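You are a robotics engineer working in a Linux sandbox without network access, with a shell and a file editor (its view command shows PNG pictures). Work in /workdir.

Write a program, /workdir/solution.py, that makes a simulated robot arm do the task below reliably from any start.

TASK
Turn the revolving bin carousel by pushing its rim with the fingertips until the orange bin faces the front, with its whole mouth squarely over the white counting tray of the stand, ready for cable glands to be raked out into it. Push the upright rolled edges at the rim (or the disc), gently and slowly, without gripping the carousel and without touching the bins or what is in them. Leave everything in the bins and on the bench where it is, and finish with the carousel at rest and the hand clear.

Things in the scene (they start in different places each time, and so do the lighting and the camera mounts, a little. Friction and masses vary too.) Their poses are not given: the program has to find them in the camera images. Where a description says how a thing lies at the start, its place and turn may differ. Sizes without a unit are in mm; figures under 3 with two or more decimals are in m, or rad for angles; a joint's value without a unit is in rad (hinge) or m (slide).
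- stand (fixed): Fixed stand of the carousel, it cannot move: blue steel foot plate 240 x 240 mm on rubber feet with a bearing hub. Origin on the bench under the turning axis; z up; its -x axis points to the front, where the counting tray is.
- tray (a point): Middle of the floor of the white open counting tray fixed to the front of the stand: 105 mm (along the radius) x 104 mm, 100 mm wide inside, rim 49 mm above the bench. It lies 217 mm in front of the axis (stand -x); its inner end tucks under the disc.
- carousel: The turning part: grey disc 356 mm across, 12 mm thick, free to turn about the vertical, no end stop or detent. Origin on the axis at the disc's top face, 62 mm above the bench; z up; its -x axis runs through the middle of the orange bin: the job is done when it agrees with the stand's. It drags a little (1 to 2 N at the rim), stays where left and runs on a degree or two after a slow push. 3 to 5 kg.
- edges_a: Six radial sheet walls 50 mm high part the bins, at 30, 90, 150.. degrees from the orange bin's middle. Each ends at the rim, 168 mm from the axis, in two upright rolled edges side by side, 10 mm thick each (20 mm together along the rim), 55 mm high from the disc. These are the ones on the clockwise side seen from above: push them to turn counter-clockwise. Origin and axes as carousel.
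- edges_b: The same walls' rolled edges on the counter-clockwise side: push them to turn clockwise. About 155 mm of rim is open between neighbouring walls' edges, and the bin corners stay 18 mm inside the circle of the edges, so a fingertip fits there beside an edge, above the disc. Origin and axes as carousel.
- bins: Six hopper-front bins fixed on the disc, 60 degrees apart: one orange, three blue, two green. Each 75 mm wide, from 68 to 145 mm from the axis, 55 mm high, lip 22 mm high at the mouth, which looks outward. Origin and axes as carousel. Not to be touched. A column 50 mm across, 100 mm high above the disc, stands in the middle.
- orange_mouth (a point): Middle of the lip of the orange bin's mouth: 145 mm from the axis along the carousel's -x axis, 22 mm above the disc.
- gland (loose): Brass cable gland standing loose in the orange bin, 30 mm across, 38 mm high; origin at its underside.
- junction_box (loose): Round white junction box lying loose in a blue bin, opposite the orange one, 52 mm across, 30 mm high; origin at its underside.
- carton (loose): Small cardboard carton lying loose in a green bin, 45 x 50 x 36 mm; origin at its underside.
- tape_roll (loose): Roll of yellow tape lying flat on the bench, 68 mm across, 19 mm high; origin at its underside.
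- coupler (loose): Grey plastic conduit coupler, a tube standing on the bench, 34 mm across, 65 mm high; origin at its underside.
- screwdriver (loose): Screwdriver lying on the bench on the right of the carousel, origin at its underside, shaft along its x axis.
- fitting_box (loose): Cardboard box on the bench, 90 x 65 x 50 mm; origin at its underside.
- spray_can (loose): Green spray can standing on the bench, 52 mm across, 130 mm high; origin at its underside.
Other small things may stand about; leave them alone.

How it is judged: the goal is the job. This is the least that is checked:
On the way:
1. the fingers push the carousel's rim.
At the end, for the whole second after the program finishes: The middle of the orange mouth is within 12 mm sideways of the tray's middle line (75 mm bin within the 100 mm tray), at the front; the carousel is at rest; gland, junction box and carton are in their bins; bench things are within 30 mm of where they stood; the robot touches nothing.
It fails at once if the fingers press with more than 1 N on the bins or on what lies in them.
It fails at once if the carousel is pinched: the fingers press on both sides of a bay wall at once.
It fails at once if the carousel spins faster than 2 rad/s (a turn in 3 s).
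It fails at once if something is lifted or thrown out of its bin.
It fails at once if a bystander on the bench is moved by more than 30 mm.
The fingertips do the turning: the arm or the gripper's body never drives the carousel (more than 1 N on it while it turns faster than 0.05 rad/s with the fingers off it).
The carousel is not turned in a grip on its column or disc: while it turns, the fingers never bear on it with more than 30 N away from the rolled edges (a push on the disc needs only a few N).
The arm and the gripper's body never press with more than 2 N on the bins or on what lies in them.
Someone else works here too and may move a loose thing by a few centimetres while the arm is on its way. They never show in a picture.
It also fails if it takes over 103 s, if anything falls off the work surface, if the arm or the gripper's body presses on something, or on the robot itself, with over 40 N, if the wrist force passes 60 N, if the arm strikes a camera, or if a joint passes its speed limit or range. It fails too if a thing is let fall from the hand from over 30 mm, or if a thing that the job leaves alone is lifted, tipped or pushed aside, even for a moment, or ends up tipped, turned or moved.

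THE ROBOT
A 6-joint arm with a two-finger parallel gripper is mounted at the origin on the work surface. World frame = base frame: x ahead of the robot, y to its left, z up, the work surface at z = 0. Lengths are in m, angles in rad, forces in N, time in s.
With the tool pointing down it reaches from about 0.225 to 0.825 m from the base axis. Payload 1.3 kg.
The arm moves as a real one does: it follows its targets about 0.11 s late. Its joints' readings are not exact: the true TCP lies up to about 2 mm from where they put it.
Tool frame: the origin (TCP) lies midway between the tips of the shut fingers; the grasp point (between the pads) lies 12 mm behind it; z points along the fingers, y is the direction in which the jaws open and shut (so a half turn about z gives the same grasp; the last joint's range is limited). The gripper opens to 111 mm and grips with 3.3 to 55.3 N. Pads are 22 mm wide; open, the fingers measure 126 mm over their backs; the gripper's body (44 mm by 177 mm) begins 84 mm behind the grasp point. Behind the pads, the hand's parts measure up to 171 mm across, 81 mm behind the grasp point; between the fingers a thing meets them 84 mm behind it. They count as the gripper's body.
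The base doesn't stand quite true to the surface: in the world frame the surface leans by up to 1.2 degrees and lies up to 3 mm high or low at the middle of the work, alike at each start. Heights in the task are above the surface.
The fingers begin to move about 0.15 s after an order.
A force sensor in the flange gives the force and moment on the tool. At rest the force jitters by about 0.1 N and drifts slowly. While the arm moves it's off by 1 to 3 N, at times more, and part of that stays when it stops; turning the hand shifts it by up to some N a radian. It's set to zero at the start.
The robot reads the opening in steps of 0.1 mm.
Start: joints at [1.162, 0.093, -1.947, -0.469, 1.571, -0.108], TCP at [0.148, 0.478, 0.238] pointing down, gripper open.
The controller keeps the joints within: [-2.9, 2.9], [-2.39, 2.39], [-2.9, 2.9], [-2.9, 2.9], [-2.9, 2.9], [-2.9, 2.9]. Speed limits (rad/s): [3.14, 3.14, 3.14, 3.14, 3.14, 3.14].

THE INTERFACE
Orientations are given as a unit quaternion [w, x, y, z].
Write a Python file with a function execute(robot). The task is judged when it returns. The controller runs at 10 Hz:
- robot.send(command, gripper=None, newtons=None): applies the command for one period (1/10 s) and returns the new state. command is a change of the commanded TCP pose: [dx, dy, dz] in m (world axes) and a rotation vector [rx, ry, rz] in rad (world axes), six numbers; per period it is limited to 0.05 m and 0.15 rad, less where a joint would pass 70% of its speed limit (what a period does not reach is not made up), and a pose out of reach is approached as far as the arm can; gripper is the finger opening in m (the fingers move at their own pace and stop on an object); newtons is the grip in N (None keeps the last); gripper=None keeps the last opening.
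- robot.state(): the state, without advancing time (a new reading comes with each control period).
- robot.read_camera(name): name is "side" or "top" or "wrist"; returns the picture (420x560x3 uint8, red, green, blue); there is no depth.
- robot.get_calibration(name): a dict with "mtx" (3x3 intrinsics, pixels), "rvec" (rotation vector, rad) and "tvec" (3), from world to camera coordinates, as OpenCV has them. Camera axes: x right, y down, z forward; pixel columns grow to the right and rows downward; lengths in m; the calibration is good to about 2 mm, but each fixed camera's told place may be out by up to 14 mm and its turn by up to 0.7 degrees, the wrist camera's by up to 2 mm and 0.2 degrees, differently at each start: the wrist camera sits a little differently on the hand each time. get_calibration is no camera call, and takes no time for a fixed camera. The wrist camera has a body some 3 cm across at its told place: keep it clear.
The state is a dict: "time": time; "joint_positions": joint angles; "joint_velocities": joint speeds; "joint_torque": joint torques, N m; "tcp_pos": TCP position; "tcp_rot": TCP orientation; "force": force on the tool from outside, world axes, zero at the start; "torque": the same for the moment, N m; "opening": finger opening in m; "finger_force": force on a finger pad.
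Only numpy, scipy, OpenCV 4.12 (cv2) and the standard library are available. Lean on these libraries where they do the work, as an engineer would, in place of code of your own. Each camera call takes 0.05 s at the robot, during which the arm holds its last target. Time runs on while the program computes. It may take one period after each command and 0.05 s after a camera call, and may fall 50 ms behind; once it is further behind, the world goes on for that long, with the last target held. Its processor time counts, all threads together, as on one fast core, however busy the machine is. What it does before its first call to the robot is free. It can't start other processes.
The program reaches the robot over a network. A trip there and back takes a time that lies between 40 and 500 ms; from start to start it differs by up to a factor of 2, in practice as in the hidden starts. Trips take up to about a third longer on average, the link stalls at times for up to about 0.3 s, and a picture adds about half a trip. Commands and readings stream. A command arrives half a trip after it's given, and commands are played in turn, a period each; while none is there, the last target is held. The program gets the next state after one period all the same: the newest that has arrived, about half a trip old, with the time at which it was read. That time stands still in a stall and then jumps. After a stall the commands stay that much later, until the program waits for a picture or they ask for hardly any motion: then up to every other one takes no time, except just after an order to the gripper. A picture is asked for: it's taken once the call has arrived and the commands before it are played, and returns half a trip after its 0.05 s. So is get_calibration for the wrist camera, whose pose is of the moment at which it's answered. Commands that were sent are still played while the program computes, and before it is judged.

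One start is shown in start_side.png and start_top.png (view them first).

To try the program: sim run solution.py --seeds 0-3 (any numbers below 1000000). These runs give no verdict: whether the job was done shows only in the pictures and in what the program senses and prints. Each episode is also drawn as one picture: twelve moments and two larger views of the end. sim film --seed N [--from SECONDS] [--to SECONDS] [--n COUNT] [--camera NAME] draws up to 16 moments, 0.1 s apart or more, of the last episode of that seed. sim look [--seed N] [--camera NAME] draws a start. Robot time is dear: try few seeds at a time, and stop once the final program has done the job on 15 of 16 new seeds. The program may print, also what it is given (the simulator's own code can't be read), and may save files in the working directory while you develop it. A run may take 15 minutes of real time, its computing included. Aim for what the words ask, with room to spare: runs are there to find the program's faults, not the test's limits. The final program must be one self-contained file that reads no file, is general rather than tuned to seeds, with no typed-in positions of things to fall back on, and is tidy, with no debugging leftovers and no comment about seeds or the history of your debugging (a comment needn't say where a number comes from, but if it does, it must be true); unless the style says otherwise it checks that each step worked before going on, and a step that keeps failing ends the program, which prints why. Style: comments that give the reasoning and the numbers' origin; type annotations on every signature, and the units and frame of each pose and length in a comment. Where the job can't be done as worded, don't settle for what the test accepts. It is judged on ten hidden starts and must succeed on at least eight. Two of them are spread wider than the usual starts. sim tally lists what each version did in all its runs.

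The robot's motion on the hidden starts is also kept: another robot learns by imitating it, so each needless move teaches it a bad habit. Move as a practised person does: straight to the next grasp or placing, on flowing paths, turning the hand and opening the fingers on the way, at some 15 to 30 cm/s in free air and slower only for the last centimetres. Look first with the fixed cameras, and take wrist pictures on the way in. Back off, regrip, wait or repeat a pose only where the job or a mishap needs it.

View /workdir/start_side.png

View /workdir/start_top.png

```bash
cd /workdir; ls -la; sim --help; sim run --help; sim look --help; sim film --help; nproc; python3 -c "import matplotlib; print(1)"
```

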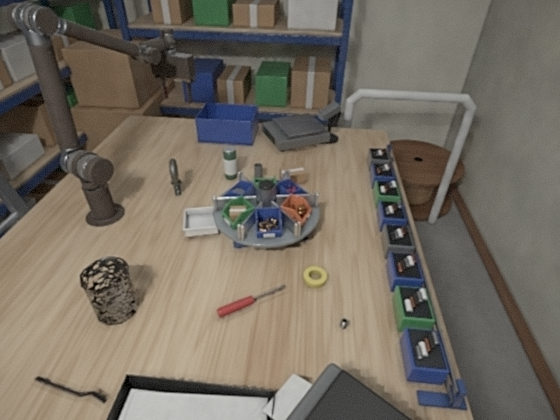

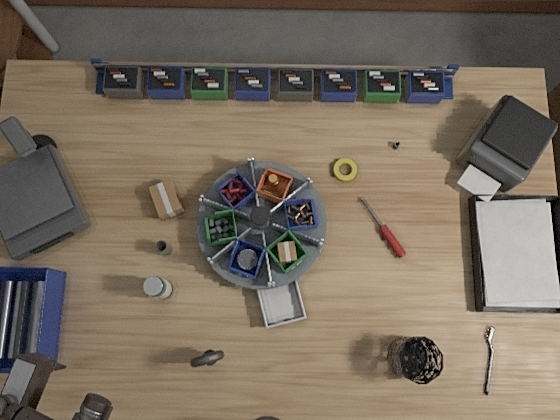

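```text
total 700
drwxr-xr-x  3 agent agent   4096 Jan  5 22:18 .
drwxr-xr-x 23 root  root    4096 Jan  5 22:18 ..
drwxr-xr-x  2 agent agent   4096 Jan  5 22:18 pics
-rw-r--r--  1 agent agent 344745 Jan  1  1970 start_side.png
-rw-r--r--  1 agent agent 352973 Jan  1  1970 start_top.png
usage: sim [-h] {run,look,film,tally} ...

positional arguments:
  {run,look,film,tally}

options:
  -h, --help            show this help message and exit
usage: sim run [-h] [--seeds SEEDS] [--film] program

positional arguments:
  program

options:
  -h, --help     show this help message and exit
  --seeds SEEDS
  --film
usage: sim look [-h] [--seed SEED] [--camera CAMERA]

options:
  -h, --help       show this help message and exit
  --seed SEED
  --camera CAMERA
usage: sim film [-h] [--seed SEED] [--from START] [--to STOP] [--n N]
                [--camera CAMERA]

options:
  -h, --help       show this help message and exit
  --seed SEED
  --from START
  --to STOP
  --n N
  --camera CAMERA
4
Traceback (most recent call last):
  File "<string>", line 1, in <module>
    import matplotlib; print(1)
    ^^^^^^^^^^^^^^^^^
ModuleNotFoundError: No module named 'matplotlib'
```

```bash
cd /workdir; mkdir -p d; cat > grab.py <<'E'
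import numpy as np, cv2, pickle, time
def execute(robot):
    out={}
    for n in ("top","side","wrist"):
        out[n]=robot.read_camera(n); out[n+"_c"]=robot.get_calibration(n)
        print(n, robot.state()["time"], out[n+"_c"])
    out["s"]=robot.state(); print(out["s"])
    import glob
    k=len(glob.glob("/workdir/d/g*.pkl"))
    pickle.dump(out,open("/workdir/d/g%d.pkl"%int(out["top"].astype(int).sum()),"wb"))
    print("ID",int(out["top"].astype(int).sum()))
E
sim run grab.py --seeds 0-1; ls d pics; sim look --seed 2; sim look --seed 2 --camera wrist
```

```text
seed 0: ran (2.12 s)
  peaks (forces smoothed over 0.04 s; joint_speed as a share of its limit): {'wrist_N': 0.02, 'joint_speed': 0.0}
  printed:
    top 0.1667 {'mtx': array([[514.8210416 ,   0.        , 278.25663351],
           [  0.        , 514.8210416 , 209.9019938 ],
           [  0.        ,   0.        ,   1.        ]]), 'rvec': array([ 2.08125453, -2.1379548 ,  0.23305757]), 'tvec': array([-0.00835204,  0.60434829,  1.31516795])}
    side 0.4 {'mtx': array([[362.48226623,   0.        , 278.11135847],
           [  0.        , 362.48226623, 203.74936954],
           [  0.        ,   0.        ,   1.        ]]), 'rvec': array([ 2.22701893,  0.09919468, -0.0591372 ]), 'tvec': array([-0.59080389,  0.01673577,  1.24570883])}
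    wrist 0.7583 {'mtx': array([[466.24567817,   0.        , 273.86828152],
           [  0.        , 466.24567817, 212.1451403 ],
           [  0.        ,   0.        ,   1.        ]]), 'rvec': array([-2.81136926,  0.41890122,  0.07388185]), 'tvec': array([-0.02034644,  0.43796572,  0.55563279])}
    {'time': 0.7583, 'joint_positions': array([ 1.16640803,  0.09278797, -1.94722068, -0.45938904,  1.57617342,
           -0.10760299]), 'joint_velocities': array([ 0.00026427, -0.00021918, -0.00017646,  0.00070222, -0.00118662,
            0.00012329]), 'joint_torque': array([-8.76985393e-02, -1.63383570e+01,  1.20790756e+01, -1.62968365e+00,
           -3.79008338e-03,  4.78117777e-03]), 'tcp_pos': array([0.14424265, 0.47657663, 0.23695321]), 'tcp_rot': array([ 1.59967259e-04,  8.03875709e-01,  5.94770958e-01, -5.59699589e-03]), 'force': array([-0.08871499, -0.15387313,  0.09960618]), 'torque': array([-0.01851247, -0.00608306,  0.00244946]), 'finger_force': 0.0, 'opening': 0.111104}
    ID 83773268
seed 1: ran (1.87 s)
  peaks (forces smoothed over 0.04 s; joint_speed as a share of its limit): {'wrist_N': 0.02, 'joint_speed': 0.0}
  printed:
    top 0.125 {'mtx': array([[514.8210416 ,   0.        , 278.25663351],
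           [  0.        , 514.8210416 , 209.9019938 ],
           [  0.        ,   0.        ,   1.        ]]), 'rvec': array([ 2.06230232, -2.13916331,  0.22771854]), 'tvec': array([0.02425534, 0.58936905, 1.33157594])}
    side 0.3 {'mtx': array([[362.48226623,   0.        , 278.11135847],
           [  0.        , 362.48226623, 203.74936954],
           [  0.        ,   0.        ,   1.        ]]), 'rvec': array([ 2.2462973 ,  0.05706169, -0.07566027]), 'tvec': array([-0.59401949,  0.03761383,  1.2433522 ])}
    wrist 0.5417 {'mtx': array([[466.24567817,   0.        , 273.86828152],
           [  0.        , 466.24567817, 212.1451403 ],
           [  0.        ,   0.        ,   1.        ]]), 'rvec': array([-2.81136359,  0.41890789,  0.07387657]), 'tvec': array([-0.02034583,  0.43796398,  0.5556304 ])}
    {'time': 0.5417, 'joint_positions': array([ 1.16640409,  0.09279201, -1.94722236, -0.45939239,  1.57617736,
           -0.10759625]), 'joint_velocities': array([-0.00010062, -0.0009032 ,  0.00074662,  0.00022902, -0.00061085,
            0.00010122]), 'joint_torque': array([-8.46243347e-02, -1.63396974e+01,  1.20802746e+01, -1.62987107e+00,
           -5.40923083e-03,  2.38391638e-03]), 'tcp_pos': array([0.14424381, 0.47657664, 0.23695097]), 'tcp_rot': array([ 1.58875960e-04,  8.03878882e-01,  5.94766650e-01, -5.59901034e-03]), 'force': array([ 0.07860789,  0.43974369, -0.09187799]), 'torque': array([-0.00947464, -0.00061979,  0.00230555]), 'finger_force': 0.0, 'opening': 0.111104}
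    ID 82600298
2 run
d:
g82600298.pkl
g83773268.pkl

pics:
picture: /workdir/pics/look_1.png
picture: /workdir/pics/look_2.png
```

```bash
cd /workdir; sed -i 's/^        print(n.*//; s/; print(out\["s"\])//' grab.py; sim run grab.py --seeds 2-13 | grep -E "seed|ID" > ids.txt; python3 - <<'E'
import re,os,pickle,cv2,numpy as np
ids=[83773268,82600298]+[int(x) for x in re.findall(r"ID (\d+)",open("ids.txt").read())]
for i,k in enumerate(ids): os.rename(f"d/g{k}.pkl",f"d/s{i}.pkl")
D=[pickle.load(open(f"d/s{i}.pkl","rb")) for i in range(14)]
cv2.imwrite("pics/m.png",np.vstack([np.hstack([D[r*3+c]["top"] for c in range(3)]) for r in range(4)])[...,::-1])
cv2.imwrite("pics/z.png",np.hstack([cv2.resize(D[0]["top"][130:350,160:380],None,fx=4,fy=4,interpolation=cv2.INTER_CUBIC),cv2.resize(D[0]["side"][100:320,150:370],None,fx=4,fy=4,interpolation=cv2.INTER_CUBIC)])[...,::-1])
from scipy.spatial.transform import Rotation as R
np.set_printoptions(precision=4,suppress=True)
for d in D[:3]:
  for n in("top","side","wrist"):
    c=d[n+"_c"];r=R.from_rotvec(c["rvec"]).as_matrix();p=-r.T@c["tvec"];print(n,p,r[2])
  s=d["s"];T=R.from_quat(np.roll(s["tcp_rot"],-1)).as_matrix();print(T,T.T@(p-s["tcp_pos"]),T.T@r.T,sep="\n")
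E
```

View /workdir/pics/m.png

View /workdir/pics/z.png

View /workdir/pics/look_2.png

```text
top [ 0.309  -0.0142  1.414 ] [ 0.2136 -0.0075 -0.9769]
side [ 0.6844 -0.9161  0.7704] [-0.0779  0.7875 -0.6114]
wrist [0.1929 0.5514 0.3997] [-0.0935 -0.283  -0.9545]
[[ 0.2924  0.9562 -0.0088]
 [ 0.9562 -0.2925 -0.0069]
 [-0.0092 -0.0064 -0.9999]]
[ 0.0842  0.0236 -0.1637]
[[-0.     -0.9573 -0.2892]
 [ 1.      0.0001 -0.0005]
 [ 0.0006 -0.2892  0.9573]]
top [ 0.2817 -0.0005  1.4289] [ 0.2205  0.0023 -0.9754]
side [ 0.6843 -0.9025  0.7857] [-0.0745  0.7771 -0.625 ]
wrist [0.1929 0.5513 0.3997] [-0.0935 -0.283  -0.9545]
[[ 0.2924  0.9562 -0.0088]
 [ 0.9562 -0.2925 -0.0069]
 [-0.0092 -0.0064 -0.9999]]
[ 0.0842  0.0236 -0.1637]
[[-0.     -0.9573 -0.2892]
 [ 1.      0.0001 -0.0005]
 [ 0.0006 -0.2892  0.9573]]
top [0.3003 0.0127 1.4429] [ 0.2206 -0.0232 -0.9751]
side [ 0.683  -0.8936  0.8088] [-0.0585  0.7635 -0.6431]
wrist [0.1929 0.5514 0.3997] [-0.0935 -0.283  -0.9545]
[[ 0.2924  0.9562 -0.0088]
 [ 0.9562 -0.2925 -0.0069]
 [-0.0092 -0.0064 -0.9999]]
[ 0.0842  0.0236 -0.1637]
[[-0.     -0.9573 -0.2892]
 [ 1.      0.0001 -0.0005]
 [ 0.0006 -0.2892  0.9573]]
```

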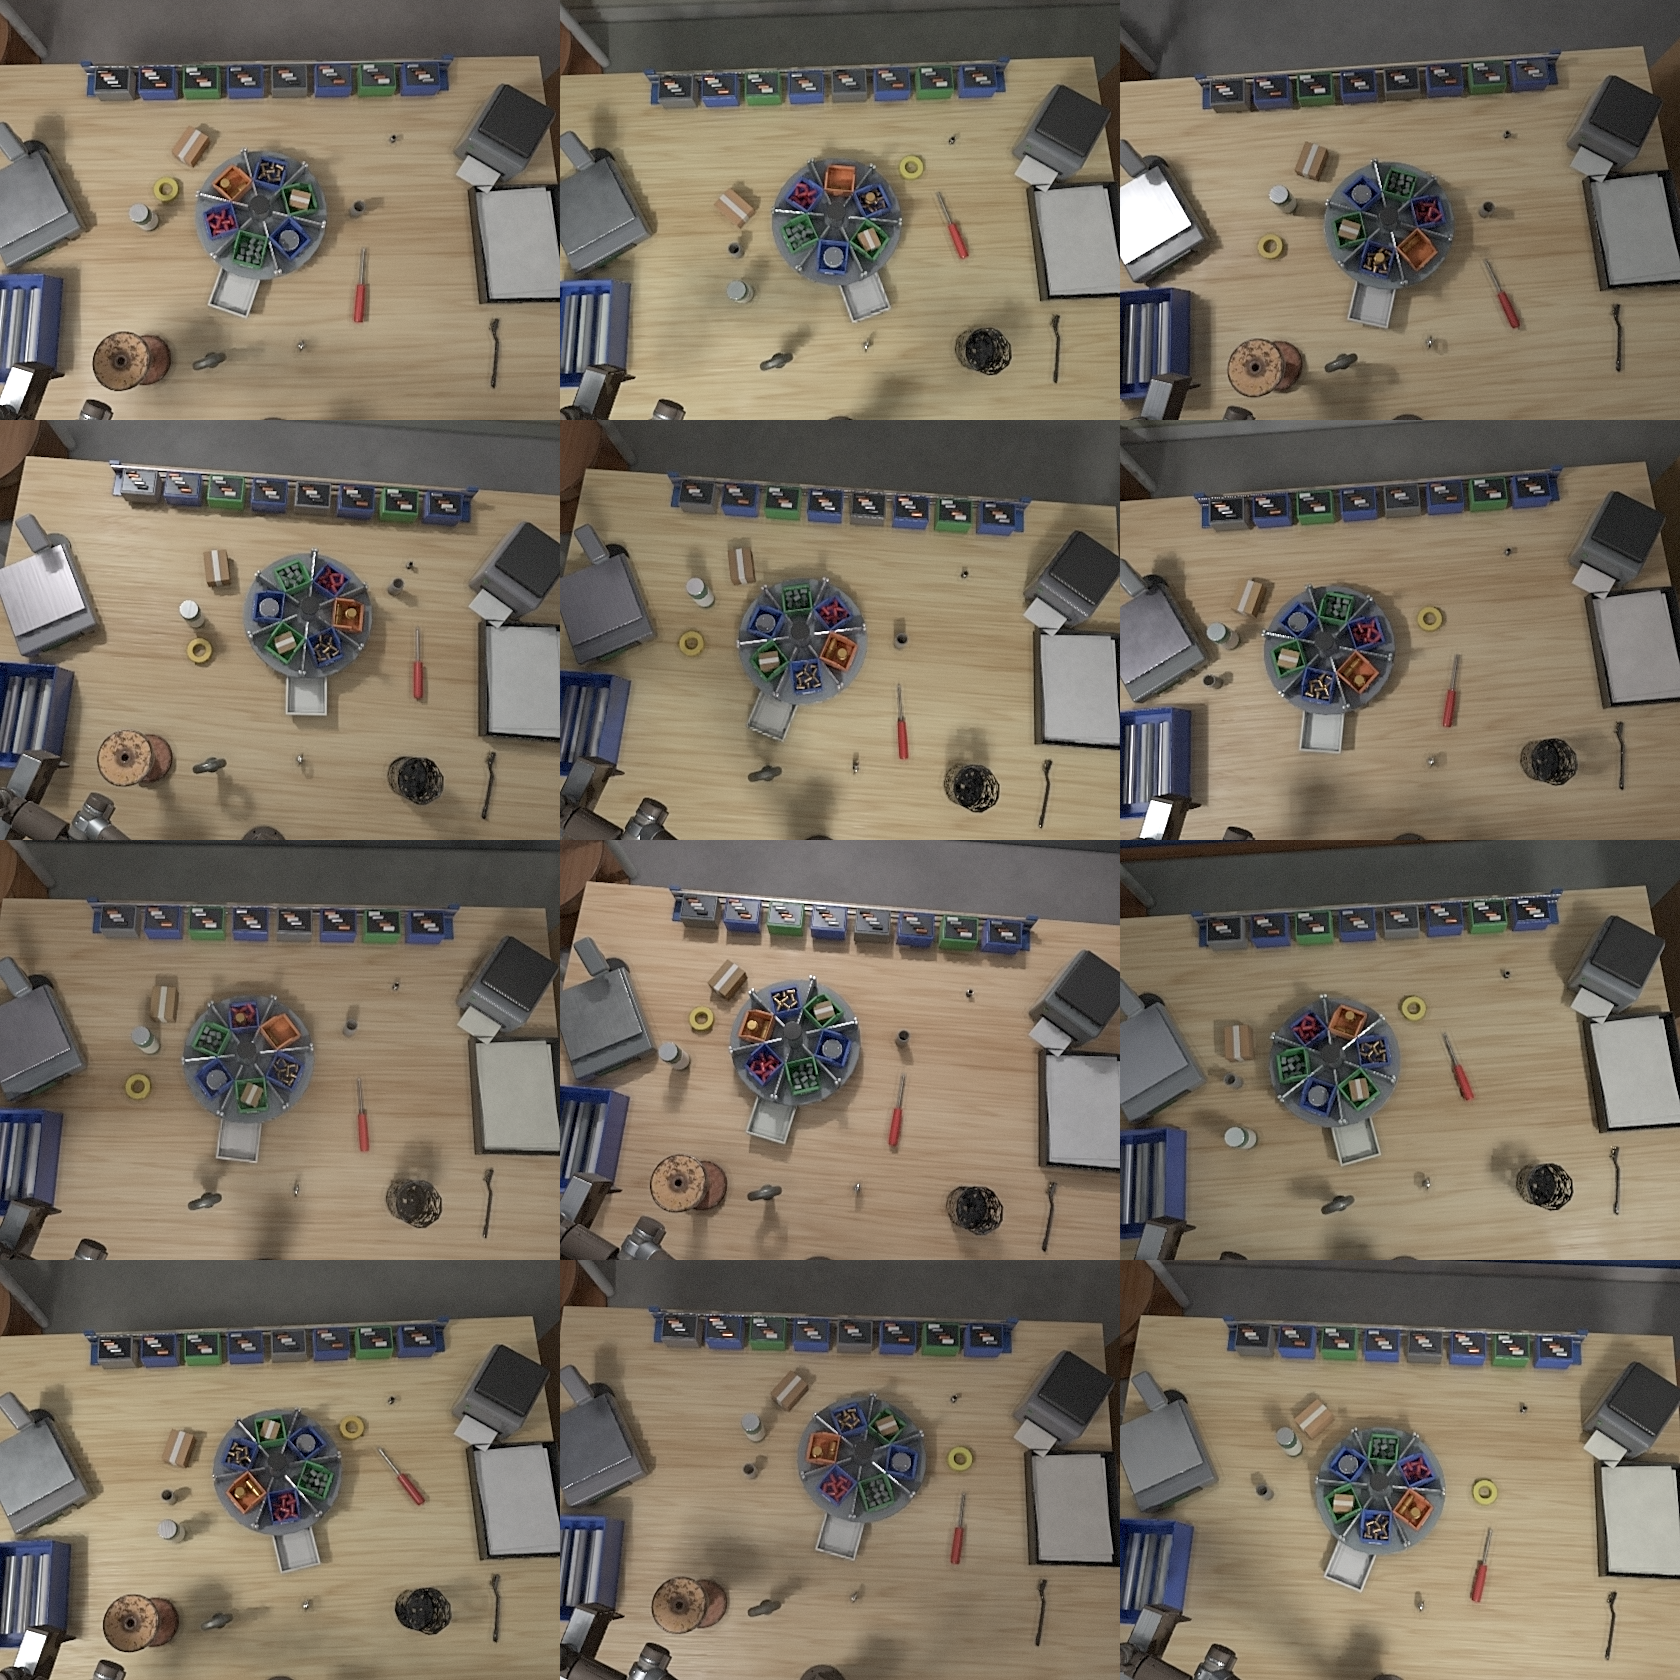

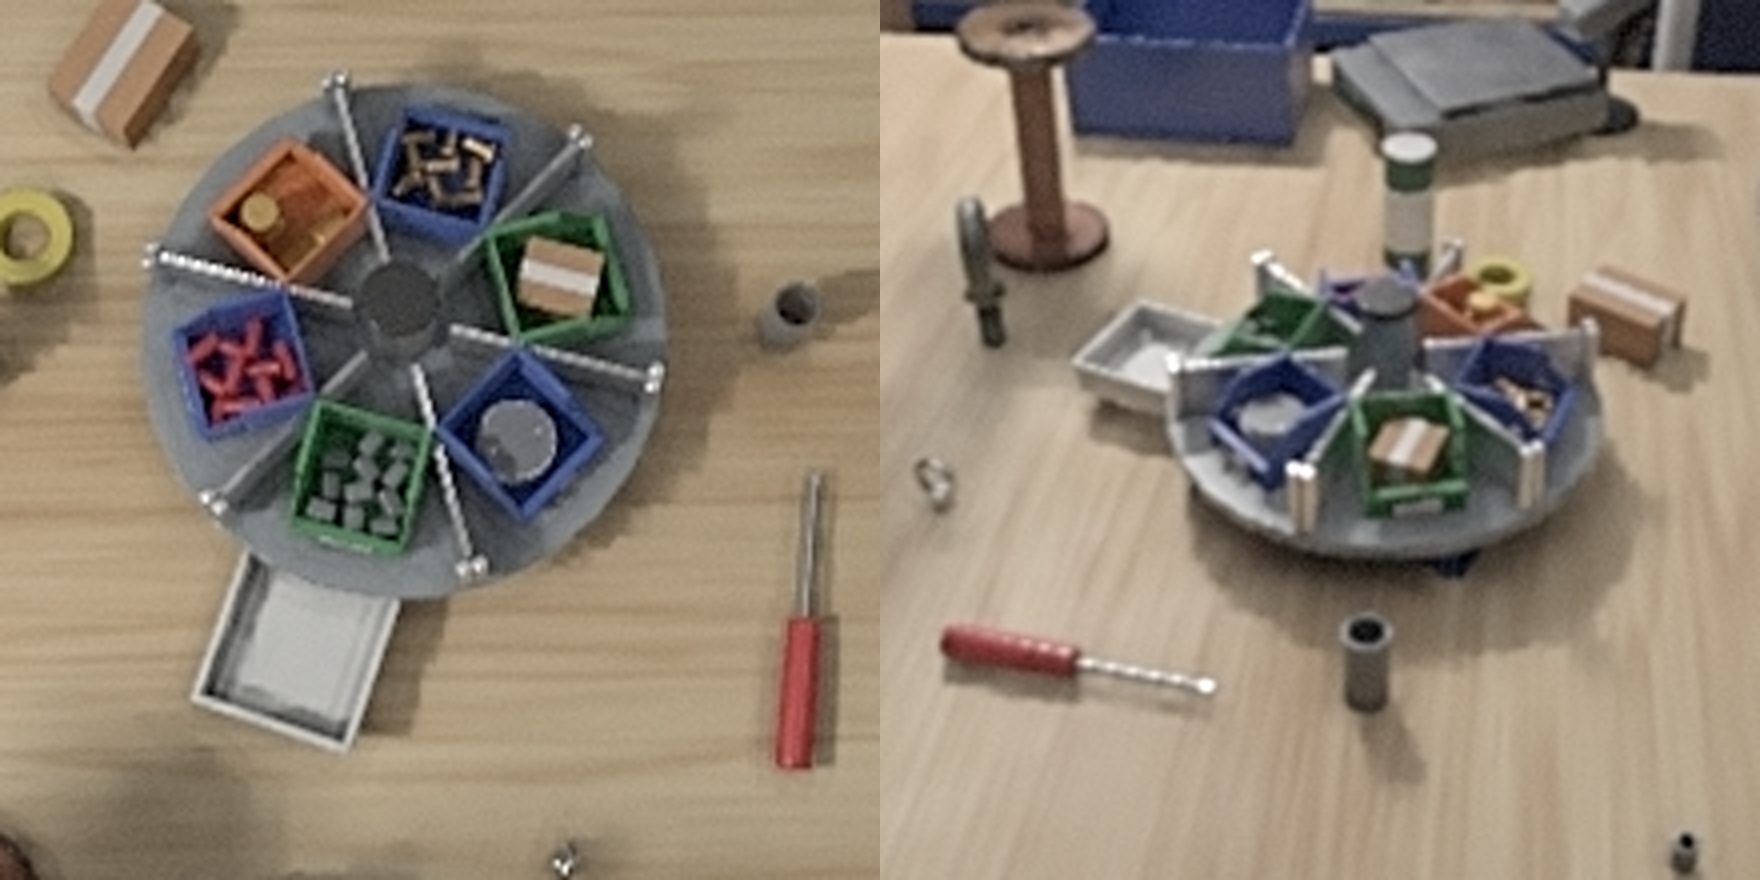

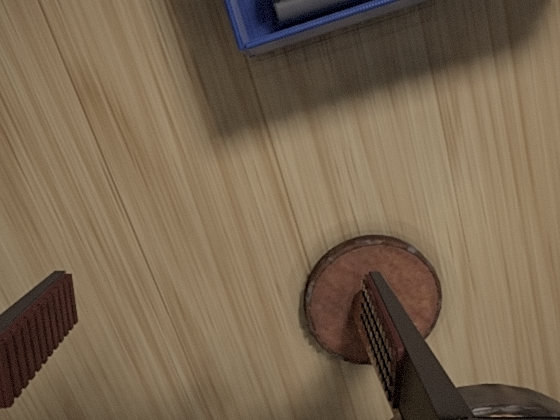

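```bash
cd /workdir; cat > c0.py <<'E'
import numpy as np, cv2
from scipy.spatial.transform import Rotation as R
def proj(c,P):
    q=(R.from_rotvec(c["rvec"]).apply(P.reshape(-1,3))+c["tvec"])@c["mtx"].T
    return (q[:,:2]/q[:,2:]).reshape(P.shape[:-1]+(2,))
def rect(im,c,xs,ys,z):
    X,Y=np.meshgrid(xs,ys,indexing="ij")
    return cv2.remap(im,proj(c,np.dstack([X,Y,0*X+z])).astype(np.float32),None,cv2.INTER_LINEAR)
def cls(im):
    f=im.astype(np.float32);r,g,b=np.moveaxis(f/(f.sum(2,keepdims=True)+30),2,0)
    return np.dstack([np.clip((r-g-0.10)/0.08,0,1),np.clip((b-np.maximum(r,g)-0.03)/0.08,0,1),np.clip((g-np.maximum(r,b)-0.02)/0.06,0,1)])
def coarse(im,c):
    s=.006;xs=np.arange(.15,1.0,s);ys=np.arange(-.55,.55,s)
    m=rect(cls(im),c,xs,ys,.1)
    k=np.arange(-30,31)*s;X,Y=np.meshgrid(k,k,indexing="ij");best=(-1,)
    for a in np.radians(np.arange(0,360,10)):
        t=np.zeros((61,61,3),np.float32)
        for i,ch in enumerate([0,1,2,1,2,1]):
            b=a+i*np.pi/3;u=X*np.cos(b)+Y*np.sin(b);v=Y*np.cos(b)-X*np.sin(b)
            t[(u>.068)&(u<.145)&(abs(v)<.0375),ch]=1
        _,sc,_,l=cv2.minMaxLoc(cv2.matchTemplate(m,t-t.mean((0,1)),cv2.TM_CCORR)/t.sum())
        if sc>best[0]:best=(sc,xs[l[1]+30],ys[l[0]+30],a)
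    return best
E
python3 - <<'E'
from c0 import *
import pickle,time
o=[]
for i in range(14):
    d=pickle.load(open(f"d/s{i}.pkl","rb"));t=time.process_time();b=coarse(d["top"],d["top_c"]);print(i,np.round(b,3),time.process_time()-t)
    u,v=proj(d["top_c"],np.array([b[1],b[2],.06])).astype(int);cr=d["top"][v-80:v+120,u-100:u+100]
    f=cr.astype(np.float32);w=(f[...,0]-f[...,2])/(f.sum(2)+30)
    if i<8:o.append(np.vstack([cr,(cls(cr)[...,[0,2,1]]*255).astype(np.uint8),np.repeat(np.clip(w*1200+60,0,255)[...,None],3,2).astype(np.uint8)]))
cv2.imwrite("pics/m.png",np.hstack(o)[...,::-1])
d=pickle.load(open("d/s0.pkl","rb"))
P=[c["mtx"]@np.c_[R.from_rotvec(c["rvec"]).as_matrix(),c["tvec"]] for c in (d["top_c"],d["side_c"])]
x=cv2.triangulatePoints(P[0],P[1],np.array([120.,361]),np.array([150+(1027-880)/4,100+25/4]));print(x[:3].T/x[3])
E
```

View /workdir/pics/m.png

```text
0 [0.417 0.6   0.026 0.698] 0.275618261
1 [0.472 0.564 0.008 6.109] 0.10457999099999993
2 [0.445 0.576 0.008 3.84 ] 0.10440060100000004
3 [ 0.44   0.63  -0.082  4.712] 0.10283501700000008
4 [0.462 0.558 0.092 4.363] 0.1029290169999999
5 [0.443 0.558 0.17  3.84 ] 0.10367580900000006
6 [0.412 0.582 0.056 5.411] 0.10386238999999997
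7 [0.411 0.612 0.122 1.396] 0.1035468690000001
8 [0.406 0.582 0.14  5.934] 0.1032772580000001
9 [ 0.436  0.618 -0.01   2.269] 0.1031940280000001
10 [ 0.406  0.612 -0.088  1.396] 0.10232293599999998
11 [0.441 0.528 0.044 4.189] 0.10144004299999998
12 [0.447 0.558 0.17  4.189] 0.10232688500000009
13 [0.363 0.612 0.08  3.665] 0.10234566500000009
[[0.23242714 0.33125165 0.23938382]]
```

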